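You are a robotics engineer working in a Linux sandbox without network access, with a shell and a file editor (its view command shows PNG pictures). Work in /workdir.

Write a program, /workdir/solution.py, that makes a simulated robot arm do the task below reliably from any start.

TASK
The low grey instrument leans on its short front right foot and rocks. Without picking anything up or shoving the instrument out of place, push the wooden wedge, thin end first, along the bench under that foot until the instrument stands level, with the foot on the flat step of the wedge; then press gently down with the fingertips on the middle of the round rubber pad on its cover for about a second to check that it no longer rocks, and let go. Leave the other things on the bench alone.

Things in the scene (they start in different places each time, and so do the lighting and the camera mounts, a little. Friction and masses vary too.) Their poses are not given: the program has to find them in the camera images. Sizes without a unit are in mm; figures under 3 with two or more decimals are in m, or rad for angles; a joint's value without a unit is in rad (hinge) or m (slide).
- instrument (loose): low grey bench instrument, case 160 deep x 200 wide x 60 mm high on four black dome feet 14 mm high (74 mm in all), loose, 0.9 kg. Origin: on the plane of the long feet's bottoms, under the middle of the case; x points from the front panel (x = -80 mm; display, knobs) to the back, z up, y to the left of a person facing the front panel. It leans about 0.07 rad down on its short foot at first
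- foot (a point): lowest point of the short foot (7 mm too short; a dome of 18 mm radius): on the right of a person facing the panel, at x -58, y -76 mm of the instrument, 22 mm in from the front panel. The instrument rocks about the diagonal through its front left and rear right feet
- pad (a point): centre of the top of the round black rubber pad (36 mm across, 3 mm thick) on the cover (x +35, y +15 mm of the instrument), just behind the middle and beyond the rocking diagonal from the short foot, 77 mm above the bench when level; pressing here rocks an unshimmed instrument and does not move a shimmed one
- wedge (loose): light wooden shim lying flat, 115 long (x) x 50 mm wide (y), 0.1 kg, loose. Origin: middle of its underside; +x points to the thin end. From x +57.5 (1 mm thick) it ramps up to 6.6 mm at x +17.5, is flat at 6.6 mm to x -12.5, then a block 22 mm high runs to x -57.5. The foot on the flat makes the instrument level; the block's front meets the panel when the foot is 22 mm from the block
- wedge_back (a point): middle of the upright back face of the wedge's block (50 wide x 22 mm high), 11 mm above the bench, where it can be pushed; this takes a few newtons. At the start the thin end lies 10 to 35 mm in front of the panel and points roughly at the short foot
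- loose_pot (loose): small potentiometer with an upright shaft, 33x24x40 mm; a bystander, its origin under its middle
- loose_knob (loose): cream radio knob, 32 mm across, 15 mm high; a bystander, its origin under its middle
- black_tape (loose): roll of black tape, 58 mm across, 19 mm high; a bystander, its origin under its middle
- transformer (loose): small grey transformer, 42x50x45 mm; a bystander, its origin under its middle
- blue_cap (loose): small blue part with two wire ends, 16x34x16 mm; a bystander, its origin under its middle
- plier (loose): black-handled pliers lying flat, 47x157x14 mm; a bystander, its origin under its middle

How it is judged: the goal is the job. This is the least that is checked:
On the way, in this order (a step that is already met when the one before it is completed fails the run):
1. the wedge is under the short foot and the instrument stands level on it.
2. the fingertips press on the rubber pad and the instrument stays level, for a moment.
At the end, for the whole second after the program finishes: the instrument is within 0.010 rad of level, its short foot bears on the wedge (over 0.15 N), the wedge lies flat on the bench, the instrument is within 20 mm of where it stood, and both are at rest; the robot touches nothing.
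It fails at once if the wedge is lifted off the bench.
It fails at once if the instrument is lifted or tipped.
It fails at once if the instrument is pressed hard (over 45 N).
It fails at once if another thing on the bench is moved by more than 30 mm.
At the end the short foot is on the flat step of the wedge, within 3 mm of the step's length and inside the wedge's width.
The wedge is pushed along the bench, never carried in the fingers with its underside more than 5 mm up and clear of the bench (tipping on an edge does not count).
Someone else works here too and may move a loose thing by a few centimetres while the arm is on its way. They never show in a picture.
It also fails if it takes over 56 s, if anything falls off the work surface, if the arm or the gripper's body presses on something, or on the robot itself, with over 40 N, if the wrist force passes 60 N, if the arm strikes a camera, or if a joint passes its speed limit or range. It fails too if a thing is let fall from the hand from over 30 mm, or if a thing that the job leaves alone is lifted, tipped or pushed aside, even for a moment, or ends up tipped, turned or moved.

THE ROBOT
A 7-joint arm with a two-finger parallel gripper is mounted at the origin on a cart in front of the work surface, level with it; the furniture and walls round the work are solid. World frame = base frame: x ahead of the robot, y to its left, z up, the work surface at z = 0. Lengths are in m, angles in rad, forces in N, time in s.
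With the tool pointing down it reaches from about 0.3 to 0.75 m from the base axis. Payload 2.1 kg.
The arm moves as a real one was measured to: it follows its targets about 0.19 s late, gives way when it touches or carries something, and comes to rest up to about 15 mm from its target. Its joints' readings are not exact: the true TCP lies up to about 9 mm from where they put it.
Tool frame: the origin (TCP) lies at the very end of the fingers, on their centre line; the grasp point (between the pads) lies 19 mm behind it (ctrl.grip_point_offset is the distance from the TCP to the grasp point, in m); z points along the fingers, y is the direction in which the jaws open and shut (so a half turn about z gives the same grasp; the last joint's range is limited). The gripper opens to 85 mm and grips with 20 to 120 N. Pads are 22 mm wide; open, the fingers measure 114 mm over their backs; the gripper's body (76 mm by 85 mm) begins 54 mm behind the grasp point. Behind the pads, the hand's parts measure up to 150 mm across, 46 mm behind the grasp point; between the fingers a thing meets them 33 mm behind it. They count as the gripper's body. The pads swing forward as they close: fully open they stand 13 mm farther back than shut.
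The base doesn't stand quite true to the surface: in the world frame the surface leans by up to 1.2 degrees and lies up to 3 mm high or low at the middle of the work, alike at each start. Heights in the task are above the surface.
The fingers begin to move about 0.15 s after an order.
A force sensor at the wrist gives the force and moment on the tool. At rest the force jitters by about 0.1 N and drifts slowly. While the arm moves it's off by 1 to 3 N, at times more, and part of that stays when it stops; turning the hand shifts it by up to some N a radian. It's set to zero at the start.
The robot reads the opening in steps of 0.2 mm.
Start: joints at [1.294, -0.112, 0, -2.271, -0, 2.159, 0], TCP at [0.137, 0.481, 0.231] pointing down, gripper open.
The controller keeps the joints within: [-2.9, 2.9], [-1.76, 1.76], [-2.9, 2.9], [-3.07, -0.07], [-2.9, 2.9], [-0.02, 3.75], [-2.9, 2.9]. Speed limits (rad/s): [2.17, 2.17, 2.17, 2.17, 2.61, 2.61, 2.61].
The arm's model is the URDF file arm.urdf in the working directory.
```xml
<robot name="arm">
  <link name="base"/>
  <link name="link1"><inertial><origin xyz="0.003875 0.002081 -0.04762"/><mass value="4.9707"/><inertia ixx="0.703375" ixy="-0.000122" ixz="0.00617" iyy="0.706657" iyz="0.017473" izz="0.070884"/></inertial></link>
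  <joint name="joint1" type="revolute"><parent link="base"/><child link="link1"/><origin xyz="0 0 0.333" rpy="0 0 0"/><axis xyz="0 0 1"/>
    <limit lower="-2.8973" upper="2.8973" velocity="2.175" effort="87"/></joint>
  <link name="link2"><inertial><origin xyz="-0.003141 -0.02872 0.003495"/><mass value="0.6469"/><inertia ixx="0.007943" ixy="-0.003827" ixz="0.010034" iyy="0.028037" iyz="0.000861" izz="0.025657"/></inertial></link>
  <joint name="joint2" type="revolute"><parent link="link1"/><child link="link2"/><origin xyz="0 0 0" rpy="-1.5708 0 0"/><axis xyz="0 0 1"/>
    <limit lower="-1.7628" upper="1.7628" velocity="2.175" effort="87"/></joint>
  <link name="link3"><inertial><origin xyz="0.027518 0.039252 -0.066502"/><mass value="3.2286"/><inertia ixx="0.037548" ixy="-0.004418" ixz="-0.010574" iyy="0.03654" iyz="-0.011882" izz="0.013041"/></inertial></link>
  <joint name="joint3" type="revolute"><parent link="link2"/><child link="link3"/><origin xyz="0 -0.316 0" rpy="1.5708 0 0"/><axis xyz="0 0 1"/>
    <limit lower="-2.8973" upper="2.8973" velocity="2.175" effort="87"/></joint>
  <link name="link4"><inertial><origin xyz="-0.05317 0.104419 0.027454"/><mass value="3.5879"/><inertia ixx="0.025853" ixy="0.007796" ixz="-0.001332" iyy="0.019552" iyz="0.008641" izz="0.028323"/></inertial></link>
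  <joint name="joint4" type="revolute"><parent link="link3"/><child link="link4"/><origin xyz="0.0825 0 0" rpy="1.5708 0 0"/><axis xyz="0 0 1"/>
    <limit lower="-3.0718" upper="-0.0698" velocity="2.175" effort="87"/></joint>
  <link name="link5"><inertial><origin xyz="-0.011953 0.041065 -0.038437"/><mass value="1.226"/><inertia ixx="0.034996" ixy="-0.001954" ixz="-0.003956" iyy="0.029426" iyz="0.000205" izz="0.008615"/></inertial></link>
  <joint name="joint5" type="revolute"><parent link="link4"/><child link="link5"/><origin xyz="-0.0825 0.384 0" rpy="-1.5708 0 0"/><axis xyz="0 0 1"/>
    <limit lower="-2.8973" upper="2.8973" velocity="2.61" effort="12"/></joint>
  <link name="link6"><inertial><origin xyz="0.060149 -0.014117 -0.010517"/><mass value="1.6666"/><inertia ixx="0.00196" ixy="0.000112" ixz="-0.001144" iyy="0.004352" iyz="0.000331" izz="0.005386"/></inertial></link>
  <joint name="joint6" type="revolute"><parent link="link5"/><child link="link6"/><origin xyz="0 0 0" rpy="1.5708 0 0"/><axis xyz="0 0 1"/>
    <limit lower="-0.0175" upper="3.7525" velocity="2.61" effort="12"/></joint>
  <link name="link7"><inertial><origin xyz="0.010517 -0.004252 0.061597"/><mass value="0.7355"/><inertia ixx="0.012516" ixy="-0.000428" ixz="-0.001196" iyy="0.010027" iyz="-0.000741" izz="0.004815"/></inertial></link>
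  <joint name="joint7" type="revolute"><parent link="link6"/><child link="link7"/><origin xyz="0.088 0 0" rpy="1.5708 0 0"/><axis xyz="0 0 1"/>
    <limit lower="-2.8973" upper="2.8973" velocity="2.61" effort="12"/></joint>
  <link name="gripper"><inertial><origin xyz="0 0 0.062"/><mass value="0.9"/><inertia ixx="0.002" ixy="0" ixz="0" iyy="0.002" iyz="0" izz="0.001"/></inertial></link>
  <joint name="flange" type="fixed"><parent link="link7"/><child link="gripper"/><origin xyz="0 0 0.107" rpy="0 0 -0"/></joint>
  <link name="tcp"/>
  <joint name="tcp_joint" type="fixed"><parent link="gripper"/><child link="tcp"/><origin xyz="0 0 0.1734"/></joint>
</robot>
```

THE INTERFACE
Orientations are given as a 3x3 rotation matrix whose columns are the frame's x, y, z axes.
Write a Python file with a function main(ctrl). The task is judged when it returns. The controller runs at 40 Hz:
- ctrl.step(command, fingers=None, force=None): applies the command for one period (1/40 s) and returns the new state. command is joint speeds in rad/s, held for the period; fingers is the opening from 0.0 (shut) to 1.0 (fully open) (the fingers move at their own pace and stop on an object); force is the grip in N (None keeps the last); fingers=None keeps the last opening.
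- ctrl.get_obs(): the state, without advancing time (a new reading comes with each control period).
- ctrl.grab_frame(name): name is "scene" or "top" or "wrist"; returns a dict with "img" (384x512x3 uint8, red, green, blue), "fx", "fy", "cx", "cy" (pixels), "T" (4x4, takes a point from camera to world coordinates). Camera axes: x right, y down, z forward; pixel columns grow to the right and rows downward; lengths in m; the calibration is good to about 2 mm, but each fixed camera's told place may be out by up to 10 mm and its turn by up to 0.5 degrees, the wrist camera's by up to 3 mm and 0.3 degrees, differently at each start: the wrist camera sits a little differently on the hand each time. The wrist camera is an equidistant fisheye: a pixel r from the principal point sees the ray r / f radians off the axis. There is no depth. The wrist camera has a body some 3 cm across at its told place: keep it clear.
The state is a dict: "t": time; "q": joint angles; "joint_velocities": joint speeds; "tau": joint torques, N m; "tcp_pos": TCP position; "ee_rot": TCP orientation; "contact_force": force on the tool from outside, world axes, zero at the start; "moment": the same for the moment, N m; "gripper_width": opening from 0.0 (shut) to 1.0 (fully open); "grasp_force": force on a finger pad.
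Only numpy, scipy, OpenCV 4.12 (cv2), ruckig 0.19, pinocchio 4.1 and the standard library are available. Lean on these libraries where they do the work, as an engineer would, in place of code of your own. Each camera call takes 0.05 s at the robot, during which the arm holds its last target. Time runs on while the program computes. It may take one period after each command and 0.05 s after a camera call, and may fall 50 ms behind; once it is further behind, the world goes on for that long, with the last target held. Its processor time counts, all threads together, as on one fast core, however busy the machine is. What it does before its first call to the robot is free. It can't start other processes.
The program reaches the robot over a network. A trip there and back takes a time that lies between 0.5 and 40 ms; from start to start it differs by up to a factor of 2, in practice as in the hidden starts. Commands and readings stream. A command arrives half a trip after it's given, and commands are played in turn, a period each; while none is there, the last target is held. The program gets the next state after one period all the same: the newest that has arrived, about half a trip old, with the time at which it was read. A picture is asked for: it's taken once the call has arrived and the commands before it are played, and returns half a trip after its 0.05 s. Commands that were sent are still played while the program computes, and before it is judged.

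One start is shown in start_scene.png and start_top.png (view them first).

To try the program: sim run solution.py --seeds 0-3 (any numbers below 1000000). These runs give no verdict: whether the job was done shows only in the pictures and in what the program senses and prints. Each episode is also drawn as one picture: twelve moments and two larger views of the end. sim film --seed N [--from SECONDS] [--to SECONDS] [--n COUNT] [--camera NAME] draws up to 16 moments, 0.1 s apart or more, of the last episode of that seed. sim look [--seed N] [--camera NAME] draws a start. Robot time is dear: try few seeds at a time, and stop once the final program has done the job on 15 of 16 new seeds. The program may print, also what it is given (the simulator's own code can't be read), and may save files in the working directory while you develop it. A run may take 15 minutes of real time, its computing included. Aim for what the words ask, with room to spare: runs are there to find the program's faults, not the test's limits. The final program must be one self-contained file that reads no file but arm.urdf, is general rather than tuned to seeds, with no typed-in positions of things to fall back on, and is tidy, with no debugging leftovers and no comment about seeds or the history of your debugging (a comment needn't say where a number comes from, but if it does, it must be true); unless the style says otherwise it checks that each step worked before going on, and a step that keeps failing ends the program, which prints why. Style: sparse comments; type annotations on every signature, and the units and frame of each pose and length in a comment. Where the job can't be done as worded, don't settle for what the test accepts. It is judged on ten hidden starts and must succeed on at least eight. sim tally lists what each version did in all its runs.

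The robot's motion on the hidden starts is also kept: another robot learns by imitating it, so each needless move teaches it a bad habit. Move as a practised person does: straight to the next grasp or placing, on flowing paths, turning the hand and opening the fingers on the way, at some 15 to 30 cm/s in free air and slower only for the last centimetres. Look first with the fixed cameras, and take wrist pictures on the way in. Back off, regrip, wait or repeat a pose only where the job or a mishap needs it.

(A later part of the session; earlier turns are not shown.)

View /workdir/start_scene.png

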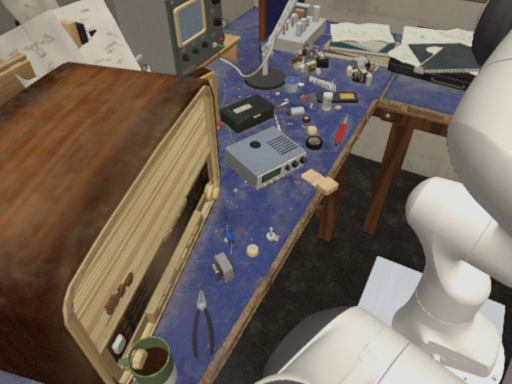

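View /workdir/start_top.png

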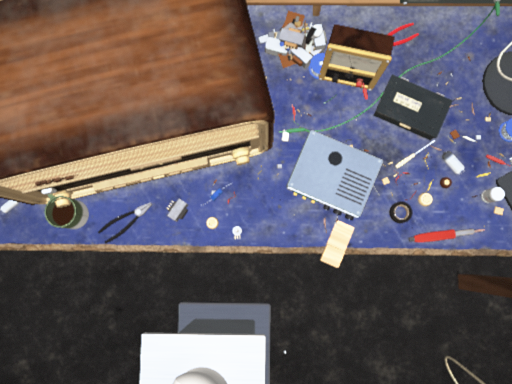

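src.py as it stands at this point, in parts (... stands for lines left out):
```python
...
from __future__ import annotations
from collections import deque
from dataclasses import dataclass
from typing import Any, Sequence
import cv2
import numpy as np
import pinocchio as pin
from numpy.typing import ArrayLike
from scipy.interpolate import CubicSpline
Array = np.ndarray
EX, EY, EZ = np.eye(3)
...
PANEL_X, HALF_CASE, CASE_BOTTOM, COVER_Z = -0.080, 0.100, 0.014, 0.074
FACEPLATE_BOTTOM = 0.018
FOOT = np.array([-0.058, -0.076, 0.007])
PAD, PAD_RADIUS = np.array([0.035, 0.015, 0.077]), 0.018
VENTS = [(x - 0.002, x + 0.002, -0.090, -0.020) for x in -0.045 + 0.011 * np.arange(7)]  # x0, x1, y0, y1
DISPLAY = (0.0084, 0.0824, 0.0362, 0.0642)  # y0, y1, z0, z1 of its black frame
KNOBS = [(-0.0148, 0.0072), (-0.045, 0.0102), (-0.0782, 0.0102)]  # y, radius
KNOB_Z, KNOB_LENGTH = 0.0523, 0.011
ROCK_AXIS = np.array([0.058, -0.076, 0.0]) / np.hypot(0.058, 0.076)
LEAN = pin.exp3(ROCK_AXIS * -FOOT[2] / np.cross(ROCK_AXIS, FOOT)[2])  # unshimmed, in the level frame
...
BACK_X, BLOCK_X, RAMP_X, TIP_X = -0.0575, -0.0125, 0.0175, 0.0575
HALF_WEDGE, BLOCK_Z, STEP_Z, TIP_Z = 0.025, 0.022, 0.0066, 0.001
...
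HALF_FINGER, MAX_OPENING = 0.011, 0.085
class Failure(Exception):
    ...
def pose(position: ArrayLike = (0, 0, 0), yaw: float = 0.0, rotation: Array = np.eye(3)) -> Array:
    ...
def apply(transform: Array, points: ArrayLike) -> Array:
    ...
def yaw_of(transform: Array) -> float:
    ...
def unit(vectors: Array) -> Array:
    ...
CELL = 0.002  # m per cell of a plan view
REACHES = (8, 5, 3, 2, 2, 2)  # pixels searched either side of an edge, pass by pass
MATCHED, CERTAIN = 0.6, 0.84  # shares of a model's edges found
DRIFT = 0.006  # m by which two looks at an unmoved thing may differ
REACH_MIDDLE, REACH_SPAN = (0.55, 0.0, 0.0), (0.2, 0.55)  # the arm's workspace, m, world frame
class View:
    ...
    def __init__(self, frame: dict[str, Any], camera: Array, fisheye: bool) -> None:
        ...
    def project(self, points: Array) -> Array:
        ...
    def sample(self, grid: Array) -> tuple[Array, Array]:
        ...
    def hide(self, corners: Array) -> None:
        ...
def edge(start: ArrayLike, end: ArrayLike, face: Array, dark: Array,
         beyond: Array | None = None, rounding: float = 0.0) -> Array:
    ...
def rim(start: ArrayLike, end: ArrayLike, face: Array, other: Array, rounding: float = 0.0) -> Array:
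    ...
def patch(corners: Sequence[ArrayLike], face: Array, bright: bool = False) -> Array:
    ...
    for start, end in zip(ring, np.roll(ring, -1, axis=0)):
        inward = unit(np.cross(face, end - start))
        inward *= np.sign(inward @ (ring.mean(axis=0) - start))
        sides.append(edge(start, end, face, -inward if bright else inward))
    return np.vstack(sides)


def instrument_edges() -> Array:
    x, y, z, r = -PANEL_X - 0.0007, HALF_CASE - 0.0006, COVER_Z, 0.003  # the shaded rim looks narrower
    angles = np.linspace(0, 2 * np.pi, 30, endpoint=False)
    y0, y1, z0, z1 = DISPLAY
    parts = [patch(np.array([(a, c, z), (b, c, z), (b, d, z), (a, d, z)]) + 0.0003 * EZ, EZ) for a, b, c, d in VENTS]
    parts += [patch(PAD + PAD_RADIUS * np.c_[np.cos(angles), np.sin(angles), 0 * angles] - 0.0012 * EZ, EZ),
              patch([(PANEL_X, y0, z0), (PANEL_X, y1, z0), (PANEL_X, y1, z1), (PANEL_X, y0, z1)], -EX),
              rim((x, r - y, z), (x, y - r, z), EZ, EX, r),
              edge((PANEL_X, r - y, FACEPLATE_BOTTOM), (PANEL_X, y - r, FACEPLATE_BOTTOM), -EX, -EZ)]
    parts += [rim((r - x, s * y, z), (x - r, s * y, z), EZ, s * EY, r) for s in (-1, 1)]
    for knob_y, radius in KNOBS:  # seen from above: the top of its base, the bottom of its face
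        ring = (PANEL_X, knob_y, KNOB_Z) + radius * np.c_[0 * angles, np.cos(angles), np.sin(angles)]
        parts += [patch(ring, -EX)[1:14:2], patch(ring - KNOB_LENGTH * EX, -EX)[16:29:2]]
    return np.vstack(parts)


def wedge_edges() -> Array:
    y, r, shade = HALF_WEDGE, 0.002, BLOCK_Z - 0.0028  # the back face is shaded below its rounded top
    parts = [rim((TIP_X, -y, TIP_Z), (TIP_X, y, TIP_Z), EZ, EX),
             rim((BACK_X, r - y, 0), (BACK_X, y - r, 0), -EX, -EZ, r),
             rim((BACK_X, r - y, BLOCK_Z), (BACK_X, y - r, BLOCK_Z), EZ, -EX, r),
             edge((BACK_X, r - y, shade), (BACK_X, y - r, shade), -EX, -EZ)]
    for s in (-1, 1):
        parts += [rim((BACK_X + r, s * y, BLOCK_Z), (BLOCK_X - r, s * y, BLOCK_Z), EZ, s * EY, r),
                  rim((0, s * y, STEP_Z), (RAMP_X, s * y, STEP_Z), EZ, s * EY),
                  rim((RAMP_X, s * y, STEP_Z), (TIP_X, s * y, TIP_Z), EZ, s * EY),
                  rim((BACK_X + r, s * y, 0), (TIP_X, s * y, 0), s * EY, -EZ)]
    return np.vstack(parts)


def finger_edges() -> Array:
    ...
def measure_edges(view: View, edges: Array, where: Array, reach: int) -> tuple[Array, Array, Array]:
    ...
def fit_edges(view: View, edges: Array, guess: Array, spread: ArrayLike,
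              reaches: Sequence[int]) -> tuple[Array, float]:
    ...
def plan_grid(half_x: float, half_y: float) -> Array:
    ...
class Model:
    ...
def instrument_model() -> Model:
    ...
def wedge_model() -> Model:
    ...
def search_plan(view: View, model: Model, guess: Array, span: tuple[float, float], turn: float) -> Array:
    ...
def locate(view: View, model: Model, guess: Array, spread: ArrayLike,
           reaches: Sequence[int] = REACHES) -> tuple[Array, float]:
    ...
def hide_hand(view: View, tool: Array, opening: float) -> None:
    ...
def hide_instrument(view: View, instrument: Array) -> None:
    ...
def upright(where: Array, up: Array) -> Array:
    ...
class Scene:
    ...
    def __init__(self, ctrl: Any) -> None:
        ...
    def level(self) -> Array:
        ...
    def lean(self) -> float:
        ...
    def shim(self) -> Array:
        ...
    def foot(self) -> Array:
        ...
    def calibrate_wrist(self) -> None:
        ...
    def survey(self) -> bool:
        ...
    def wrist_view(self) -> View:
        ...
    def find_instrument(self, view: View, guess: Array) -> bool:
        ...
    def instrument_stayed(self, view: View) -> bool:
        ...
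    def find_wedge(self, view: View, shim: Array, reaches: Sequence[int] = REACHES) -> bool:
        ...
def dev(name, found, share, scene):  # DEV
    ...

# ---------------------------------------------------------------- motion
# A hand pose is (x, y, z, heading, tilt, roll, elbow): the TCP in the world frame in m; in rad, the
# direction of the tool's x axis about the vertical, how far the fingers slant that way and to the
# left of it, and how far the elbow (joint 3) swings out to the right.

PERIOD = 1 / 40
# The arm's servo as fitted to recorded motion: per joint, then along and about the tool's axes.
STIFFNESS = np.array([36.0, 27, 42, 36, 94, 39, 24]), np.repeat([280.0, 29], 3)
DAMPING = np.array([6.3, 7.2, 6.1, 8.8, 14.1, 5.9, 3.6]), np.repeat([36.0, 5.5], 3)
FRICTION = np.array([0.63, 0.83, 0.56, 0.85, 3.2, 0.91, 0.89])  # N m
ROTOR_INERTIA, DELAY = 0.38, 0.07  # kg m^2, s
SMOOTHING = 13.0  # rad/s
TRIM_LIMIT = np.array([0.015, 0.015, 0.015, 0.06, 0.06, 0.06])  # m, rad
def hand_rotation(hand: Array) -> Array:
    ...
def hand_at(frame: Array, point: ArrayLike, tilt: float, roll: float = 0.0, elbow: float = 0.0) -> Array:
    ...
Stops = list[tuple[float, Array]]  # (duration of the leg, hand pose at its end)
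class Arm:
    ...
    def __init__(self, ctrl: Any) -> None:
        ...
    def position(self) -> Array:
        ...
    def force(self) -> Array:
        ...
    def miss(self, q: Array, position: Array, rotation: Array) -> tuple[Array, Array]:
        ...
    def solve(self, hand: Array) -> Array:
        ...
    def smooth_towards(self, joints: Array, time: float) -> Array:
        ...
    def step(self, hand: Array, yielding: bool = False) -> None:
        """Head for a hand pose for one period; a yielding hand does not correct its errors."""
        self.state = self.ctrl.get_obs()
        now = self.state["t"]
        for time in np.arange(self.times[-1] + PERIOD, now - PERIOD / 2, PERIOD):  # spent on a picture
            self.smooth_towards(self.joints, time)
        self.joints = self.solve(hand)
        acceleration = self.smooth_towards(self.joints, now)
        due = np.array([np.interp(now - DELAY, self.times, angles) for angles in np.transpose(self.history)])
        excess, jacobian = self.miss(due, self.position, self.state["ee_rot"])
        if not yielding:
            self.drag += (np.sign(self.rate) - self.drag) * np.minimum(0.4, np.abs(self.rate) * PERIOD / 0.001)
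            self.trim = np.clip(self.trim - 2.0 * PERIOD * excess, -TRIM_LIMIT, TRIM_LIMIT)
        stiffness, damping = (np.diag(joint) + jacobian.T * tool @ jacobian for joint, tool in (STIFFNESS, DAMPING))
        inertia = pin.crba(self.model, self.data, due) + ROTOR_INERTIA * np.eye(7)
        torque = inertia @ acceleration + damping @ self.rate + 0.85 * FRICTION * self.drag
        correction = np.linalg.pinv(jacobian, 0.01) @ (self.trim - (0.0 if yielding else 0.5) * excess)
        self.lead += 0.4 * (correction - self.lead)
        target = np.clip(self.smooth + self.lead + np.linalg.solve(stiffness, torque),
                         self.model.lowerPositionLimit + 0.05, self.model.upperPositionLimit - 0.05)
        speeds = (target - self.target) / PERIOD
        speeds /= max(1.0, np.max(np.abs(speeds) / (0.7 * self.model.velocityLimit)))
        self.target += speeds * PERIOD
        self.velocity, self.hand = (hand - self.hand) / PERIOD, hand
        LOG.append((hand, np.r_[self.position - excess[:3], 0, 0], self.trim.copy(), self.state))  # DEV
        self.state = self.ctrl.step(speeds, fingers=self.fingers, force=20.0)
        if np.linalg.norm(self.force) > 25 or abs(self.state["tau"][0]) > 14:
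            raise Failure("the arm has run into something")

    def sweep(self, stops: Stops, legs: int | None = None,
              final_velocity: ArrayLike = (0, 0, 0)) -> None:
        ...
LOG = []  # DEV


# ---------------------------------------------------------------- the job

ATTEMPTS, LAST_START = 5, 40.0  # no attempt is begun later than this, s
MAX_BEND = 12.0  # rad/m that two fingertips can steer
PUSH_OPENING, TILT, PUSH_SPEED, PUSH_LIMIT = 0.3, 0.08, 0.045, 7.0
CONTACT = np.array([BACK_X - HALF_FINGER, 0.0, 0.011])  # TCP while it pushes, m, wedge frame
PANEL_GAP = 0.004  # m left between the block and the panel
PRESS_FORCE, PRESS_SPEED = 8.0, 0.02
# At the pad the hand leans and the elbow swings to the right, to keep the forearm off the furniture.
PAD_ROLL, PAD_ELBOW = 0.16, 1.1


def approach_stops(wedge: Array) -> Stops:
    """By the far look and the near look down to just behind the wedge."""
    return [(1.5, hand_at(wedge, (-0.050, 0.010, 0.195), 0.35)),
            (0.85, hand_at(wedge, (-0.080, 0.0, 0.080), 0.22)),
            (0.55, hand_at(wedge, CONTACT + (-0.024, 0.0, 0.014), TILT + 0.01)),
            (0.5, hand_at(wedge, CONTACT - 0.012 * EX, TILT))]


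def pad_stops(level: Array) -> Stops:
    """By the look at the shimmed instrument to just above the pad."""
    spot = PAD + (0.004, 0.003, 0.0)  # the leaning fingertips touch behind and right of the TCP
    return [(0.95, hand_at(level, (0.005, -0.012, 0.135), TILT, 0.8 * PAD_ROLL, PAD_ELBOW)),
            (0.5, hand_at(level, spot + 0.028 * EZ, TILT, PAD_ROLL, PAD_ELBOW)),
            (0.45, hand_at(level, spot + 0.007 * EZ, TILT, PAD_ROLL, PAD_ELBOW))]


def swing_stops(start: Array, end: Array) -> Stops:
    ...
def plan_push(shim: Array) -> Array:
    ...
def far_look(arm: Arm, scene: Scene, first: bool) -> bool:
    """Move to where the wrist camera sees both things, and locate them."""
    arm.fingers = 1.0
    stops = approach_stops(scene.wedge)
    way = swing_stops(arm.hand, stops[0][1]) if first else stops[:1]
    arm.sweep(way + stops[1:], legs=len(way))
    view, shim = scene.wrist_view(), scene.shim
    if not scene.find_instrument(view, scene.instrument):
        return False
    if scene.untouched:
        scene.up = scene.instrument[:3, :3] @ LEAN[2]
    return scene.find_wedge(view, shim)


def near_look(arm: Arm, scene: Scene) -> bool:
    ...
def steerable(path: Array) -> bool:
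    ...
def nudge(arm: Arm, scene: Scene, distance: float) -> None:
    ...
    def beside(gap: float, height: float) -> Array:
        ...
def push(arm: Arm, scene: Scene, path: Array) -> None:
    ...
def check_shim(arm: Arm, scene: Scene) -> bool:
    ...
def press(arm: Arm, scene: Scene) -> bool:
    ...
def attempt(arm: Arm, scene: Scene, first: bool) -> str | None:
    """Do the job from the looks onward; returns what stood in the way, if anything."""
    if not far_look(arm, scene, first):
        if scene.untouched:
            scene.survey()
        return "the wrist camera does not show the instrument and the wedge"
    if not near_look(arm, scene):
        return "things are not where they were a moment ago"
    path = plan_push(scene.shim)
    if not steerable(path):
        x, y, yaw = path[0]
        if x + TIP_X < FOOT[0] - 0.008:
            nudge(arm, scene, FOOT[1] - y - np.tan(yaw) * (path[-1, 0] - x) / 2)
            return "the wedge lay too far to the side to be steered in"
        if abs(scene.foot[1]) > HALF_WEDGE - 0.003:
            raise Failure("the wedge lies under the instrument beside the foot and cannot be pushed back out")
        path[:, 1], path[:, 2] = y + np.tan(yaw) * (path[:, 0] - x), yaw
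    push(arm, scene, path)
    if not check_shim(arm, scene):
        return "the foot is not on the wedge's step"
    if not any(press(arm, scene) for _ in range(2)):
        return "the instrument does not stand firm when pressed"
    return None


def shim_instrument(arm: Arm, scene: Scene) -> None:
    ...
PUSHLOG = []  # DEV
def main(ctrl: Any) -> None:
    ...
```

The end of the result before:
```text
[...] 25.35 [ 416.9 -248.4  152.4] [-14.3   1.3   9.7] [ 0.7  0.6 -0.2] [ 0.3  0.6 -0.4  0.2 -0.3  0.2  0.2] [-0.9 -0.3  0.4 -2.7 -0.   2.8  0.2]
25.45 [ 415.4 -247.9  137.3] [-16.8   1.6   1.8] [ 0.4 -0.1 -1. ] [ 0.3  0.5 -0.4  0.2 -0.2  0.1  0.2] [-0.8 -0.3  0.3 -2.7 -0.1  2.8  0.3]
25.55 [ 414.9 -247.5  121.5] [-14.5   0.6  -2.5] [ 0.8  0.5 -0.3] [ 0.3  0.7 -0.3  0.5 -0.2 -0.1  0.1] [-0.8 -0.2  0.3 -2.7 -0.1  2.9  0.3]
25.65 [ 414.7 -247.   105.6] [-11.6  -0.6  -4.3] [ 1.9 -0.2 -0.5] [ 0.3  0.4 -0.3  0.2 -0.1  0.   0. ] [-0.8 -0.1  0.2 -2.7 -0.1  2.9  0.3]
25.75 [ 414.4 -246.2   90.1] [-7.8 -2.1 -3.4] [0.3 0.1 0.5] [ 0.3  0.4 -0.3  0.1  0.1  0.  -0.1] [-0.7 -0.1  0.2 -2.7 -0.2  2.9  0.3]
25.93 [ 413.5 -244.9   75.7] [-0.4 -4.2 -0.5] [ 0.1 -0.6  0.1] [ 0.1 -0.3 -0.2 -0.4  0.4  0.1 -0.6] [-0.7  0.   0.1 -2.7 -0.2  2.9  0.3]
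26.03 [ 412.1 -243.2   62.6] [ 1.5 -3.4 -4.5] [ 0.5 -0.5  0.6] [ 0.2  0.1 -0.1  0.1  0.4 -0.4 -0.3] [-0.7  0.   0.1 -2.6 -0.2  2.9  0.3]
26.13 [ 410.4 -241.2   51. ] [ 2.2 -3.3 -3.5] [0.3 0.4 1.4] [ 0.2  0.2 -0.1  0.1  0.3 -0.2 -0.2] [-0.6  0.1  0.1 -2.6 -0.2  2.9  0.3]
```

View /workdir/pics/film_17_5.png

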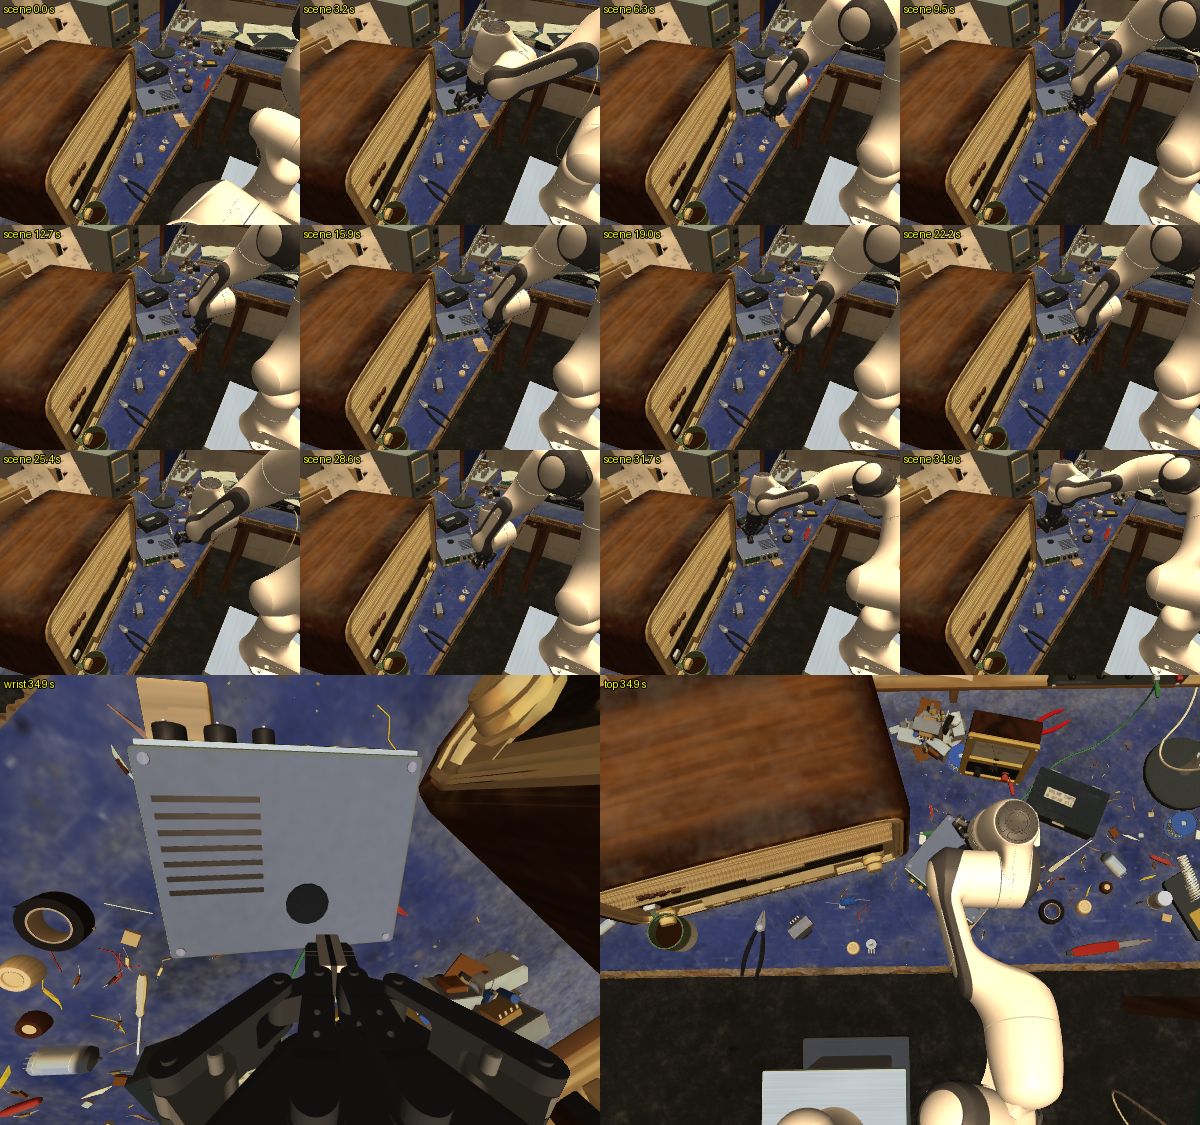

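```bash
cd /workdir; python - <<'E'
import re
s=open('src.py').read()
def R(a,b):
    global s
    assert a in s,a
    s=s.replace(a,b)
R("if first else stops[:1]","if first else [(stops[0][0] + arm.hand[6], stops[0][1])]")
R("[(1.5, hand_at(wedge, (-0.050","[(1.3, hand_at(wedge, (-0.050")
R("PAD + (0.004, 0.003, 0.0)","PAD + (0.003, 0.003, 0.0)")
R('''    way = swing_stops(arm.hand, stops[0][1]) if first else [(stops[0][0] + arm.hand[6], stops[0][1])]
''','''    duration, viewpoint = stops[0]
    duration += arm.hand[6] / ELBOW_SPEED
    way = swing_stops(arm.hand, viewpoint) if first else [(duration, viewpoint)]
''')
R("PAD_ROLL, PAD_ELBOW = 0.16, 1.1","PAD_ROLL, PAD_ELBOW, ELBOW_SPEED = 0.16, 1.1, 1.0  # rad, rad, rad/s")
R("PUSH_OPENING, TILT, PUSH_SPEED, PUSH_LIMIT = 0.3, 0.08, 0.045, 7.0","PUSH_OPENING, TILT, PUSH_SPEED, PUSH_LIMIT = 0.3, 0.08, 0.045, 7.0  # share of full, rad, m/s, N")
R("PRESS_FORCE, PRESS_SPEED = 8.0, 0.02","PRESS_FORCE, PRESS_SPEED = 8.0, 0.02  # N, m/s")
R("along and about the tool's axes.","for the TCP's travel and turn (SI).")
R("tau\"][0]) > 14:","tau\"][0]) > 14:  # N at the wrist, N m at the base")
R('''        path[:, 1], path[:, 2] = y''','''        # Already under the foot: straight on is all that is left.
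        path[:, 1], path[:, 2] = y''')
R('''def instrument_edges() -> Array:
''','''def instrument_edges() -> Array:
    """Vents, pad, display, knobs and outline (m, instrument frame)."""
''')
R('''def wedge_edges() -> Array:
''','''def wedge_edges() -> Array:
    """Outline of the block, the step and the ramp (m, wedge frame)."""
''')
open('src.py','w').write(s)
out=''.join(l for l in s.splitlines(True) if '# DEV' not in l)
out=re.sub(r'\n{4,}','\n\n\n',out)
open('solution.py','w').write(out)
E
cat solution.py; awk 'length>120' solution.py | wc -l
```

```text
"""Shim a rocking instrument: push the wedge under its short foot, then test it at the pad.

Lengths are in m, angles in rad, forces in N and times in s. A pose is a 4x4 matrix from the
thing's own frame to the world (base) frame, unless its comment names another frame.
"""
from __future__ import annotations

from collections import deque
from dataclasses import dataclass
from typing import Any, Sequence

import cv2
import numpy as np
import pinocchio as pin
from numpy.typing import ArrayLike
from scipy.interpolate import CubicSpline

Array = np.ndarray
EX, EY, EZ = np.eye(3)

# Instrument frame, m.
PANEL_X, HALF_CASE, CASE_BOTTOM, COVER_Z = -0.080, 0.100, 0.014, 0.074
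FACEPLATE_BOTTOM = 0.018
FOOT = np.array([-0.058, -0.076, 0.007])
PAD, PAD_RADIUS = np.array([0.035, 0.015, 0.077]), 0.018
VENTS = [(x - 0.002, x + 0.002, -0.090, -0.020) for x in -0.045 + 0.011 * np.arange(7)]  # x0, x1, y0, y1
DISPLAY = (0.0084, 0.0824, 0.0362, 0.0642)  # y0, y1, z0, z1 of its black frame
KNOBS = [(-0.0148, 0.0072), (-0.045, 0.0102), (-0.0782, 0.0102)]  # y, radius
KNOB_Z, KNOB_LENGTH = 0.0523, 0.011
ROCK_AXIS = np.array([0.058, -0.076, 0.0]) / np.hypot(0.058, 0.076)
LEAN = pin.exp3(ROCK_AXIS * -FOOT[2] / np.cross(ROCK_AXIS, FOOT)[2])  # unshimmed, in the level frame

# Wedge frame, m.
BACK_X, BLOCK_X, RAMP_X, TIP_X = -0.0575, -0.0125, 0.0175, 0.0575
HALF_WEDGE, BLOCK_Z, STEP_Z, TIP_Z = 0.025, 0.022, 0.0066, 0.001

# Tool frame, m.
HALF_FINGER, MAX_OPENING = 0.011, 0.085


class Failure(Exception):
    """A step that cannot be completed."""


def pose(position: ArrayLike = (0, 0, 0), yaw: float = 0.0, rotation: Array = np.eye(3)) -> Array:
    """Pose from a position (m, parent frame) and a yaw (rad) applied after `rotation`."""
    result = np.eye(4)
    result[:3, :3] = pin.exp3(EZ * yaw) @ rotation
    result[:3, 3] = position
    return result


def apply(transform: Array, points: ArrayLike) -> Array:
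    """Points (m) taken from a pose's own frame to its parent frame."""
    return np.asarray(points) @ transform[:3, :3].T + transform[:3, 3]


def yaw_of(transform: Array) -> float:
    return float(np.arctan2(transform[1, 0], transform[0, 0]))


def unit(vectors: Array) -> Array:
    return vectors / np.linalg.norm(vectors, axis=-1, keepdims=True)


# ---------------------------------------------------------------- vision

CELL = 0.002  # m per cell of a plan view
REACHES = (8, 5, 3, 2, 2, 2)  # pixels searched either side of an edge, pass by pass
MATCHED, CERTAIN = 0.6, 0.84  # shares of a model's edges found
DRIFT = 0.006  # m by which two looks at an unmoved thing may differ
REACH_MIDDLE, REACH_SPAN = (0.55, 0.0, 0.0), (0.2, 0.55)  # the arm's workspace, m, world frame


class View:
    """A picture, its camera pose (world) and the pixels that the hand hides."""

    def __init__(self, frame: dict[str, Any], camera: Array, fisheye: bool) -> None:
        self.frame, self.camera, self.fisheye = frame, camera, fisheye
        self.grey = frame["img"].astype(np.float32) @ np.float32([0.6, 0.4, 0.0])  # dims the blue bench
        self.clear = np.ones_like(self.grey)

    def project(self, points: Array) -> Array:
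        """Pixels of world points (m)."""
        local = (points - self.camera[:3, 3]) @ self.camera[:3, :3]
        radius = np.hypot(local[..., 0], local[..., 1]) + 1e-9
        scale = np.arctan2(radius, local[..., 2]) / radius if self.fisheye else 1 / local[..., 2]
        f = self.frame
        return (local[..., :2] * scale[..., None] * (f["fx"], f["fy"]) + (f["cx"], f["cy"])).astype(np.float32)

    def sample(self, grid: Array) -> tuple[Array, Array]:
        """Brightness and visibility at a 2-D grid of world points (m)."""
        pixels = self.project(grid)
        return (cv2.remap(self.grey, pixels, None, cv2.INTER_CUBIC),
                cv2.remap(self.clear, pixels, None, cv2.INTER_LINEAR) > 0.99)

    def hide(self, corners: Array) -> None:
        """Mask the convex body with these world corners (m)."""
        cv2.fillConvexPoly(self.clear, cv2.convexHull(self.project(corners).astype(np.int32)), 0)


def edge(start: ArrayLike, end: ArrayLike, face: Array, dark: Array,
         beyond: Array | None = None, rounding: float = 0.0) -> Array:
    """Samples of an edge, in m in the model's frame: point, tangent, face, beyond, rounding.

    The edge lies on the face with normal `face` and the picture gets darker towards `dark`.
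    It shows while that face is turned to the camera and the face `beyond` it is not.
    """
    start, end = np.asarray(start, float), np.asarray(end, float)
    count = max(1, round(np.linalg.norm(end - start) / 0.006))
    points = start + np.outer((np.arange(count) + 0.5) / count, end - start) - rounding * (face + dark)
    tangent = unit(end - start) * np.sign(np.cross(face, dark) @ (end - start))
    rest = np.r_[tangent, face, -face if beyond is None else beyond, rounding]
    return np.c_[points, np.tile(rest, (count, 1))]


def rim(start: ArrayLike, end: ArrayLike, face: Array, other: Array, rounding: float = 0.0) -> Array:
    """Outline where two faces of a bright body meet (m, model frame)."""
    return np.vstack([edge(start, end, a, b, b, rounding) for a, b in ((face, other), (other, face))])


def patch(corners: Sequence[ArrayLike], face: Array, bright: bool = False) -> Array:
    """Border of a flat convex patch (m, model frame)."""
    ring = np.asarray(corners, float)
    sides = []
    for start, end in zip(ring, np.roll(ring, -1, axis=0)):
        inward = unit(np.cross(face, end - start))
        inward *= np.sign(inward @ (ring.mean(axis=0) - start))
        sides.append(edge(start, end, face, -inward if bright else inward))
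    return np.vstack(sides)


def instrument_edges() -> Array:
    """Vents, pad, display, knobs and outline (m, instrument frame)."""
    x, y, z, r = -PANEL_X - 0.0007, HALF_CASE - 0.0006, COVER_Z, 0.003  # the shaded rim looks narrower
    angles = np.linspace(0, 2 * np.pi, 30, endpoint=False)
    y0, y1, z0, z1 = DISPLAY
    parts = [patch(np.array([(a, c, z), (b, c, z), (b, d, z), (a, d, z)]) + 0.0003 * EZ, EZ) for a, b, c, d in VENTS]
    parts += [patch(PAD + PAD_RADIUS * np.c_[np.cos(angles), np.sin(angles), 0 * angles] - 0.0012 * EZ, EZ),
              patch([(PANEL_X, y0, z0), (PANEL_X, y1, z0), (PANEL_X, y1, z1), (PANEL_X, y0, z1)], -EX),
              rim((x, r - y, z), (x, y - r, z), EZ, EX, r),
              edge((PANEL_X, r - y, FACEPLATE_BOTTOM), (PANEL_X, y - r, FACEPLATE_BOTTOM), -EX, -EZ)]
    parts += [rim((r - x, s * y, z), (x - r, s * y, z), EZ, s * EY, r) for s in (-1, 1)]
    for knob_y, radius in KNOBS:  # seen from above: the top of its base, the bottom of its face
        ring = (PANEL_X, knob_y, KNOB_Z) + radius * np.c_[0 * angles, np.cos(angles), np.sin(angles)]
        parts += [patch(ring, -EX)[1:14:2], patch(ring - KNOB_LENGTH * EX, -EX)[16:29:2]]
    return np.vstack(parts)


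def wedge_edges() -> Array:
    """Outline of the block, the step and the ramp (m, wedge frame)."""
    y, r, shade = HALF_WEDGE, 0.002, BLOCK_Z - 0.0028  # the back face is shaded below its rounded top
    parts = [rim((TIP_X, -y, TIP_Z), (TIP_X, y, TIP_Z), EZ, EX),
             rim((BACK_X, r - y, 0), (BACK_X, y - r, 0), -EX, -EZ, r),
             rim((BACK_X, r - y, BLOCK_Z), (BACK_X, y - r, BLOCK_Z), EZ, -EX, r),
             edge((BACK_X, r - y, shade), (BACK_X, y - r, shade), -EX, -EZ)]
    for s in (-1, 1):
        parts += [rim((BACK_X + r, s * y, BLOCK_Z), (BLOCK_X - r, s * y, BLOCK_Z), EZ, s * EY, r),
                  rim((0, s * y, STEP_Z), (RAMP_X, s * y, STEP_Z), EZ, s * EY),
                  rim((RAMP_X, s * y, STEP_Z), (TIP_X, s * y, TIP_Z), EZ, s * EY),
                  rim((BACK_X + r, s * y, 0), (TIP_X, s * y, 0), s * EY, -EZ)]
    return np.vstack(parts)


def finger_edges() -> Array:
    """The pale sides of the fully open pads that face the wrist camera (m, tool frame)."""
    x, (y0, y1), (z0, z1) = -0.0119, (0.04365, 0.04875), (-0.0174, -0.0531)
    return np.vstack([patch([(x, s * y0, z0), (x, s * y1, z0), (x, s * y1, z1), (x, s * y0, z1)], -EX, True)
                      for s in (-1, 1)])


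def measure_edges(view: View, edges: Array, where: Array, reach: int) -> tuple[Array, Array, Array]:
    """Offsets (pixels) of the visible edges from pose `where`, their Jacobian, and which were found."""
    eye = apply(np.linalg.inv(where), view.camera[:3, 3])
    sight = unit(eye - edges[:, :3])
    shows = ((sight * edges[:, 6:9]).sum(1) > 0.02) & ((sight * edges[:, 9:12]).sum(1) <= 0.02)
    edges, sight = edges[shows], sight[shows]
    normals = unit(np.cross(edges[:, 3:6], sight))
    points = edges[:, :3] + edges[:, 12:] * normals
    pixel = np.linalg.norm(eye - points, axis=1, keepdims=True) / view.frame["fx"]
    steps = np.arange(-reach - 1.5, reach + 1.6, 0.5)
    profiles, clear = view.sample(apply(where, points[:, None] + steps[:, None] * (normals * pixel)[:, None]))
    drop = (profiles[:, :-2] - profiles[:, 2:]) * (clear[:, :-2] & clear[:, 2:])
    best = 1 + np.argmax(drop[:, 1:-1] * np.exp(-0.5 * (steps[2:-2] / (reach + 1)) ** 2), axis=1)
    left, peak, right = (drop[np.arange(len(best)), best + k] for k in (-1, 0, 1))
    offsets = steps[best + 1] + 0.25 * np.clip((left - right) / np.minimum(left - 2 * peak + right, -1e-6), -2, 2)
    jacobian = np.c_[normals, np.cross(points, normals)] / pixel
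    seen = clear[:, np.abs(steps) < 2.1].all(axis=1)
    return offsets[seen], jacobian[seen], peak[seen] > 8


def fit_edges(view: View, edges: Array, guess: Array, spread: ArrayLike,
              reaches: Sequence[int]) -> tuple[Array, float]:
    """Refine a pose; also returns the share of edge samples that then lie within a pixel.

    `spread` is the guess's standard deviation along and about its own axes (m, rad).
    """
    stiffness = np.diag(1 / np.square(spread))
    shift, where, share = np.zeros(6), guess, 0.0
    for reach in reaches:
        offsets, jacobian, found = measure_edges(view, edges, where, reach)
        if found.sum() < 10:
            return guess, 0.0
        change = np.zeros(6)
        for scale in (reach / 2, reach / 3, reach / 4):
            weighted = jacobian.T * found / (1 + ((offsets - jacobian @ change) / scale) ** 2) ** 2
            change = np.linalg.solve(weighted @ jacobian + stiffness, weighted @ offsets - stiffness @ shift)
        shift += change
        where = guess @ pose(shift[:3], rotation=pin.exp3(shift[3:]))
        share = float(np.mean(found & (np.abs(offsets - jacobian @ change) < 1)))
    return where, share


def plan_grid(half_x: float, half_y: float) -> Array:
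    """Cell centres (m) of a plan view about the origin of its frame."""
    x, y = (CELL * np.arange(-round(h / CELL), round(h / CELL) + 1) for h in (half_x, half_y))
    return np.stack(np.meshgrid(x, y, [0.0], indexing="ij"), axis=-1)[:, :, 0]


@dataclass
class Model:
    """A thing's edges, and a square plan of its brightness at `height` (m, own frame)."""
    edges: Array
    plan: Array
    height: float


def instrument_model() -> Model:
    x, y, _ = np.moveaxis(plan_grid(0.14, 0.14), -1, 0)
    plan = np.where((abs(x) < -PANEL_X) & (abs(y) < HALF_CASE), 1.0, 0.0)
    plan[np.hypot(x - PAD[0], y - PAD[1]) < PAD_RADIUS] = -2.0
    for x0, x1, y0, y1 in VENTS:
        plan[(x > x0) & (x <= x1) & (y > y0) & (y < y1)] = -1.0
    return Model(instrument_edges(), plan.astype(np.float32), COVER_Z)


def wedge_model() -> Model:
    x, y, _ = np.moveaxis(plan_grid(0.074, 0.074), -1, 0)
    return Model(wedge_edges(), ((abs(x) < TIP_X) & (abs(y) < HALF_WEDGE)).astype(np.float32), TIP_Z * 4)


def search_plan(view: View, model: Model, guess: Array, span: tuple[float, float], turn: float) -> Array:
    """Best match within `span` (m) and `turn` (rad) of the guessed pose, in that pose's x-y plane."""
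    middle = len(model.plan) // 2
    grid = plan_grid(span[0] + middle * CELL, span[1] + middle * CELL) + model.height * EZ
    image, clear = view.sample(apply(guess, grid))
    weight = clear.astype(np.float32)
    background = cv2.GaussianBlur(image * weight, (0, 0), 6) / (cv2.GaussianBlur(weight, (0, 0), 6) + 1e-6)
    detail = np.clip(image - background, -40, 40) * weight
    plan = cv2.GaussianBlur(model.plan, (0, 0), 1) - cv2.GaussianBlur(model.plan, (0, 0), 6)
    matches = []
    for yaw in np.linspace(-turn, turn, 2 * round(turn / 0.07) + 1):
        turned = cv2.warpAffine(plan, cv2.getRotationMatrix2D((middle, middle), np.degrees(yaw), 1), plan.shape)
        _, score, _, (column, row) = cv2.minMaxLoc(cv2.matchTemplate(detail, turned, cv2.TM_CCORR))
        matches.append((score, yaw, *grid[row + middle, column + middle, :2]))
    _, yaw, x, y = max(matches)
    return guess @ pose((x, y, 0), yaw)


def locate(view: View, model: Model, guess: Array, spread: ArrayLike,
           reaches: Sequence[int] = REACHES) -> tuple[Array, float]:
    """Fit a thing at the guessed pose or, if that is not convincing, some centimetres around it."""
    near = fit_edges(view, model.edges, guess, spread, reaches)
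    if near[1] > CERTAIN:
        return near
    wide = fit_edges(view, model.edges, search_plan(view, model, guess, (0.07, 0.07), 0.56), spread, reaches)
    return max(near, wide, key=lambda fit: fit[1])


def hide_hand(view: View, tool: Array, opening: float) -> None:
    """Mask the fingers, their links and the palm; `tool` is the TCP's pose, `opening` is 0 to 1."""
    gap, tip = opening * MAX_OPENING / 2, -0.013 * opening ** 3
    for s in (-1, 1):
        pad = [(0.012, gap - 0.001, tip + 0.001), (0.012, gap + 0.009, tip + 0.001),
               (0.012, gap - 0.001, tip - 0.05), (0.012, gap + 0.02, tip - 0.04)]
        links = [(0.016, gap, tip - 0.04), (0.016, gap + 0.024, tip - 0.04), (0.018, 0.064, -0.082),
                 (0.02, 0.07, -0.1), (0.02, gap / 2, -0.08), (0.02, 0.0, -0.1)]
        palm = [(0.02, 0.0, -0.079), (0.02, 0.04, -0.079), (0.02, 0.04, -0.12), (0.02, 0.0, -0.12)]
        for part in (pad, links, palm):
            view.hide(apply(tool, [(k * x, s * y, z) for x, y, z in part for k in (-1, 1)]))


def hide_instrument(view: View, instrument: Array) -> None:
    """Mask the case and its knobs."""
    for front, bottom, top in ((PANEL_X, CASE_BOTTOM, COVER_Z), (PANEL_X - KNOB_LENGTH - 0.002, 0.038, 0.064)):
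        view.hide(apply(instrument, [(x, y, z) for x in (front, 0) for y in (-HALF_CASE, HALF_CASE)
                                     for z in (bottom, top)]))


def upright(where: Array, up: Array) -> Array:
    """The pose turned by the least angle that brings its z axis onto `up`."""
    result = where.copy()
    result[:3, :3] = pin.Quaternion.FromTwoVectors(where[:3, 2].copy(), up.copy()).matrix() @ where[:3, :3]
    return result


class Scene:
    """Where the instrument and the wedge are believed to be, and the cameras that tell."""

    def __init__(self, ctrl: Any) -> None:
        self.ctrl = ctrl
        self.instrument_model, self.wedge_model = instrument_model(), wedge_model()
< truncated lines 303-417 >
...axes
        self.fingers = 1.0

    @property
    def position(self) -> Array:
        return np.asarray(self.state["tcp_pos"])

    @property
    def force(self) -> Array:
        return np.asarray(self.state["contact_force"])

    def miss(self, q: Array, position: Array, rotation: Array) -> tuple[Array, Array]:
        """Twist (m, rad; world axes) from the TCP at joint angles q to a pose, and the Jacobian at q."""
        jacobian = pin.computeFrameJacobian(self.model, self.data, q, self.tcp, pin.LOCAL_WORLD_ALIGNED)
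        now = pin.updateFramePlacement(self.model, self.data, self.tcp)
        return np.r_[position - now.translation, pin.log3(rotation @ now.rotation.T)], jacobian

    def solve(self, hand: Array) -> Array:
        """Joint angles for a hand pose close to the last one."""
        q = self.joints.copy()
        for _ in range(2):
            twist, jacobian = self.miss(q, hand[:3], hand_rotation(hand))
            posture = 0.05 * np.array([0, 0, hand[6] - q[2], 0, -0.8 * hand[6] - q[4], 0, 0])
            q += posture + jacobian.T @ np.linalg.solve(jacobian @ jacobian.T + 1e-4 * np.eye(6),
                                                        twist - jacobian @ posture)
        return q

    def smooth_towards(self, joints: Array, time: float) -> Array:
        """Advance the motion that the arm is expected to make by one period; returns its acceleration."""
        acceleration = SMOOTHING ** 2 * (joints - self.smooth) - 2 * SMOOTHING * self.rate
        self.rate = self.rate + PERIOD * acceleration
        self.smooth = self.smooth + PERIOD * self.rate
        self.times.append(time)
        self.history.append(self.smooth)
        return acceleration

    def step(self, hand: Array, yielding: bool = False) -> None:
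        """Head for a hand pose for one period; a yielding hand does not correct its errors."""
        self.state = self.ctrl.get_obs()
        now = self.state["t"]
        for time in np.arange(self.times[-1] + PERIOD, now - PERIOD / 2, PERIOD):  # spent on a picture
            self.smooth_towards(self.joints, time)
        self.joints = self.solve(hand)
        acceleration = self.smooth_towards(self.joints, now)
        due = np.array([np.interp(now - DELAY, self.times, angles) for angles in np.transpose(self.history)])
        excess, jacobian = self.miss(due, self.position, self.state["ee_rot"])
        if not yielding:
            self.drag += (np.sign(self.rate) - self.drag) * np.minimum(0.4, np.abs(self.rate) * PERIOD / 0.001)
            self.trim = np.clip(self.trim - 2.0 * PERIOD * excess, -TRIM_LIMIT, TRIM_LIMIT)
        stiffness, damping = (np.diag(joint) + jacobian.T * tool @ jacobian for joint, tool in (STIFFNESS, DAMPING))
        inertia = pin.crba(self.model, self.data, due) + ROTOR_INERTIA * np.eye(7)
        torque = inertia @ acceleration + damping @ self.rate + 0.85 * FRICTION * self.drag
        correction = np.linalg.pinv(jacobian, 0.01) @ (self.trim - (0.0 if yielding else 0.5) * excess)
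        self.lead += 0.4 * (correction - self.lead)
        target = np.clip(self.smooth + self.lead + np.linalg.solve(stiffness, torque),
                         self.model.lowerPositionLimit + 0.05, self.model.upperPositionLimit - 0.05)
        speeds = (target - self.target) / PERIOD
        speeds /= max(1.0, np.max(np.abs(speeds) / (0.7 * self.model.velocityLimit)))
        self.target += speeds * PERIOD
        self.velocity, self.hand = (hand - self.hand) / PERIOD, hand
        self.state = self.ctrl.step(speeds, fingers=self.fingers, force=20.0)
        if np.linalg.norm(self.force) > 25 or abs(self.state["tau"][0]) > 14:  # N at the wrist, N m at the base
            raise Failure("the arm has run into something")

    def sweep(self, stops: Stops, legs: int | None = None,
              final_velocity: ArrayLike = (0, 0, 0)) -> None:
        """Flow through the stops, or only the first `legs` of them; the velocity is in m/s, world axes."""
        times = np.cumsum([0.0] + [round(duration / PERIOD) * PERIOD for duration, _ in stops])
        path = CubicSpline(times, [self.hand] + [hand for _, hand in stops],
                           bc_type=((1, self.velocity), (1, np.r_[final_velocity, 0, 0, 0, 0])))
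        for hand in path(np.arange(PERIOD, times[legs or -1] + PERIOD / 2, PERIOD)):
            self.step(hand)


# ---------------------------------------------------------------- the job

ATTEMPTS, LAST_START = 5, 40.0  # no attempt is begun later than this, s
MAX_BEND = 12.0  # rad/m that two fingertips can steer
PUSH_OPENING, TILT, PUSH_SPEED, PUSH_LIMIT = 0.3, 0.08, 0.045, 7.0  # share of full, rad, m/s, N
CONTACT = np.array([BACK_X - HALF_FINGER, 0.0, 0.011])  # TCP while it pushes, m, wedge frame
PANEL_GAP = 0.004  # m left between the block and the panel
PRESS_FORCE, PRESS_SPEED = 8.0, 0.02  # N, m/s
# At the pad the hand leans and the elbow swings to the right, to keep the forearm off the furniture.
PAD_ROLL, PAD_ELBOW, ELBOW_SPEED = 0.16, 1.1, 1.0  # rad, rad, rad/s


def approach_stops(wedge: Array) -> Stops:
    """By the far look and the near look down to just behind the wedge."""
    return [(1.3, hand_at(wedge, (-0.050, 0.010, 0.195), 0.35)),
            (0.85, hand_at(wedge, (-0.080, 0.0, 0.080), 0.22)),
            (0.55, hand_at(wedge, CONTACT + (-0.024, 0.0, 0.014), TILT + 0.01)),
            (0.5, hand_at(wedge, CONTACT - 0.012 * EX, TILT))]


def pad_stops(level: Array) -> Stops:
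    """By the look at the shimmed instrument to just above the pad."""
    spot = PAD + (0.003, 0.003, 0.0)  # the leaning fingertips touch behind and right of the TCP
    return [(0.95, hand_at(level, (0.005, -0.012, 0.135), TILT, 0.8 * PAD_ROLL, PAD_ELBOW)),
            (0.5, hand_at(level, spot + 0.028 * EZ, TILT, PAD_ROLL, PAD_ELBOW)),
            (0.45, hand_at(level, spot + 0.007 * EZ, TILT, PAD_ROLL, PAD_ELBOW))]


def swing_stops(start: Array, end: Array) -> Stops:
    """An arc about the base between two hand poses, from rest, drawn in a little at its middle."""
    radii, bearings = (np.array([f(h[1], h[0]) for h in (start, end)]) for f in (np.hypot, np.arctan2))
    duration = 0.7 + np.ptp(bearings) * radii.mean() / 0.27
    stops = []
    for share, time in ((0.13, 0.2), (0.5, 0.27), (0.87, 0.29)):
        hand = start + share * (end - start)
        radius = np.interp(share, (0, 1), radii) - 0.06 * np.sin(np.pi * share)
        bearing = np.interp(share, (0, 1), bearings)
        hand[:3] = radius * np.cos(bearing), radius * np.sin(bearing), start[2]
        stops.append((time * duration, hand))
    return stops + [(0.24 * duration, end)]


def plan_push(shim: Array) -> Array:
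    """Rows of (x, y, yaw) that take the wedge from pose `shim` home (m, rad; level instrument's frame).

    Two fingertips steer the wedge like a barrow: its step moves along its heading. The least
    bent such path is taken that ends square to the panel with the foot near the centre line.
    """
    count, slope = 30, np.tan(yaw_of(shim))
    x = np.linspace(shim[0, 3], max(PANEL_X - PANEL_GAP - BLOCK_X, shim[0, 3] + 0.002), count + 1)
    turn = np.tri(count + 1, count, -1) * (x[1] - x[0])
    drift = turn @ turn[1:]
    straight = shim[1, 3] + slope * (x - x[0])
    rows = np.vstack([np.eye(count) / (4.0 * np.sqrt(count)), turn[-1] / 0.03, drift[-1] / 0.006])
    wanted = np.r_[np.zeros(count), -slope / 0.03, (FOOT[1] - straight[-1]) / 0.006]
    bend = np.linalg.lstsq(rows, wanted, rcond=None)[0]
    path = np.c_[x, straight + drift @ bend, np.arctan(slope + turn @ bend)]
    return path


def far_look(arm: Arm, scene: Scene, first: bool) -> bool:
    """Move to where the wrist camera sees both things, and locate them."""
    arm.fingers = 1.0
    stops = approach_stops(scene.wedge)
    duration, viewpoint = stops[0]
    duration += arm.hand[6] / ELBOW_SPEED
    way = swing_stops(arm.hand, viewpoint) if first else [(duration, viewpoint)]
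    arm.sweep(way + stops[1:], legs=len(way))
    view, shim = scene.wrist_view(), scene.shim
    if not scene.find_instrument(view, scene.instrument):
        return False
    if scene.untouched:
        scene.up = scene.instrument[:3, :3] @ LEAN[2]
    return scene.find_wedge(view, shim)


def near_look(arm: Arm, scene: Scene) -> bool:
    """Start down to the wedge, following it if it has been moved; False if the instrument has been."""
    for _ in range(2):
        arm.sweep(approach_stops(scene.wedge)[1:], legs=1)
        view, before = scene.wrist_view(), scene.wedge
        if not (scene.instrument_stayed(view) and scene.find_wedge(view, scene.shim)):
            return False
        drift = scene.wedge[:3, 3] - before[:3, 3]
        if np.linalg.norm(drift) < DRIFT:
            scene.instrument = pose(drift) @ scene.instrument  # the joint readings' error differs down here
            return True
    return False


def steerable(path: Array) -> bool:
    """Whether a planned push bends gently enough and keeps the wedge under the foot."""
    x, y, yaw = path.T
    aside = (FOOT[1] - y) * np.cos(yaw) - (FOOT[0] - x) * np.sin(yaw)
    under = x + TIP_X > FOOT[0] - 0.006
    return bool(np.abs(np.diff(yaw) / np.diff(x)).max() < MAX_BEND and np.abs(aside[under]).max() < HALF_WEDGE - 0.006)


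def nudge(arm: Arm, scene: Scene, distance: float) -> None:
    """Slide the wedge `distance` (m) to its left, with shut fingertips on the side of its block."""
    def beside(gap: float, height: float) -> Array:
        return hand_at(scene.wedge, (-0.024, -np.sign(distance) * (HALF_WEDGE + 0.008 + gap), height), TILT)

    arm.fingers = 0.0
    travel = abs(distance)
    arm.sweep([(0.7, beside(0.018, 0.045)), (0.6, beside(0.012, 0.014)), (0.4, beside(0.0, 0.013))],
              final_velocity=np.sign(distance) * 0.03 * scene.wedge[:3, 1])
    arm.sweep([(0.3 + travel / 0.03, beside(-travel, 0.013))])
    arm.sweep([(0.5, beside(0.012 - travel, 0.016)), (0.5, beside(0.016 - travel, 0.06))], final_velocity=0.1 * EZ)
    scene.wedge = scene.wedge @ pose((0, distance, 0))


def push(arm: Arm, scene: Scene, path: Array) -> None:
    """Come down behind the wedge and steer it along the planned path, under the foot."""
    scene.untouched = False
    poses = [scene.level @ pose((x, y, scene.shim[2, 3]), yaw) for x, y, yaw in path]
    hands = np.array([hand_at(wedge, CONTACT, TILT) for wedge in poses])
    arm.fingers = PUSH_OPENING
    arm.sweep(approach_stops(scene.wedge)[2:], final_velocity=PUSH_SPEED * scene.wedge[:3, 0])
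    ahead, idle = scene.level[:3, 0], arm.force
    knots = np.vstack([arm.hand, hands, hands[-1] + np.r_[0.005 * ahead, 0, 0, 0, 0]])
    marks = (knots[:, :3] - hands[-1, :3]) @ ahead
    mark = marks[0]
    for _ in range(round(5.0 / PERIOD)):
        mark += PERIOD * np.clip(-4.0 * mark, 0.010, PUSH_SPEED)
        arm.step(np.array([np.interp(mark, marks, column) for column in knots.T]))
        reached = (arm.position - hands[-1, :3]) @ ahead
        if reached > -0.0015 or (idle - arm.force) @ ahead > PUSH_LIMIT:
            break
    scene.wedge = poses[np.argmin(np.abs(marks[1:-1] - reached))]


def check_shim(arm: Arm, scene: Scene) -> bool:
    """Leave the wedge, and see on the way to the pad whether the foot stands on the step."""
    arm.velocity = np.zeros(7)
    away = [(0.35, hand_at(scene.wedge, CONTACT + (-0.014, 0.0, 0.003), TILT)),
            (0.6, hand_at(scene.wedge, CONTACT + (-0.004, 0.005, 0.078), TILT, 0.2 * PAD_ROLL, 0.6 * PAD_ELBOW))]
    arm.sweep(away + pad_stops(scene.level), legs=2)
    arm.fingers = 0.0
    arm.sweep(pad_stops(scene.level), legs=1)
    view, shim = scene.wrist_view(), scene.shim
    if not (scene.find_instrument(view, scene.level) and scene.find_wedge(view, shim)):
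        return False
    x, y, _ = scene.foot
    print(f"foot at x {x * 1e3:.1f}, y {y * 1e3:.1f} mm on the wedge; lean {scene.lean:.3f} rad")
    return BLOCK_X < x < RAMP_X and abs(y) < HALF_WEDGE - 0.002 and scene.lean < 0.04


def press(arm: Arm, scene: Scene) -> bool:
    """Press on the pad for a second and let go; True if the instrument stood firm."""
    arm.sweep(pad_stops(scene.level)[1:], final_velocity=-PRESS_SPEED * EZ)
    idle, floor, held = arm.force[2], arm.hand[2] - 0.03, 0.0
    for _ in range(round(4.0 / PERIOD)):
        load = arm.force[2] - idle
        held += PERIOD * (load > 0.6 * PRESS_FORCE)
        if held > 1.0 or arm.hand[2] < floor:
            break
        speed = np.clip(0.003 * (PRESS_FORCE - load), -PRESS_SPEED, PRESS_SPEED)
        arm.step(arm.hand - np.r_[speed * PERIOD * EZ, 0, 0, 0, 0], yielding=load > 1.5 or held > 0)
    resting = scene.instrument
    seen = scene.find_instrument(scene.wrist_view(), resting)
    rock = np.linalg.norm(np.cross(resting[:3, 2], scene.instrument[:3, 2]))
    print(f"pressed for {held:.1f} s; the instrument turned by {rock:.3f} rad")
    arm.sweep([(0.8, arm.hand + np.r_[0.06 * EZ, 0, 0, 0, 0])])
    return held > 1.0 and seen and rock < 0.03


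def attempt(arm: Arm, scene: Scene, first: bool) -> str | None:
    """Do the job from the looks onward; returns what stood in the way, if anything."""
    if not far_look(arm, scene, first):
        if scene.untouched:
            scene.survey()
        return "the wrist camera does not show the instrument and the wedge"
    if not near_look(arm, scene):
        return "things are not where they were a moment ago"
    path = plan_push(scene.shim)
    if not steerable(path):
        x, y, yaw = path[0]
        if x + TIP_X < FOOT[0] - 0.008:
            nudge(arm, scene, FOOT[1] - y - np.tan(yaw) * (path[-1, 0] - x) / 2)
            return "the wedge lay too far to the side to be steered in"
        if abs(scene.foot[1]) > HALF_WEDGE - 0.003:
            raise Failure("the wedge lies under the instrument beside the foot and cannot be pushed back out")
        # Already under the foot: straight on is all that is left.
        path[:, 1], path[:, 2] = y + np.tan(yaw) * (path[:, 0] - x), yaw
    push(arm, scene, path)
    if not check_shim(arm, scene):
        return "the foot is not on the wedge's step"
    if not any(press(arm, scene) for _ in range(2)):
        return "the instrument does not stand firm when pressed"
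    return None


def shim_instrument(arm: Arm, scene: Scene) -> None:
    scene.calibrate_wrist()
    if not any(scene.survey() for _ in range(ATTEMPTS)):
        raise Failure("the top camera does not show the instrument and the wedge")
    for count in range(ATTEMPTS):
        trouble = attempt(arm, scene, first=count == 0)
        if trouble is None:
            return
        print(trouble)
        if arm.state["t"] > LAST_START:
            break
    raise Failure(trouble)


def main(ctrl: Any) -> None:
    cv2.setNumThreads(1)
    scene, arm = Scene(ctrl), Arm(ctrl)
    try:
        shim_instrument(arm, scene)
        print("done: the instrument stands level and firm")
    except Failure as failure:
        print(f"stopped: {failure}")
0
```

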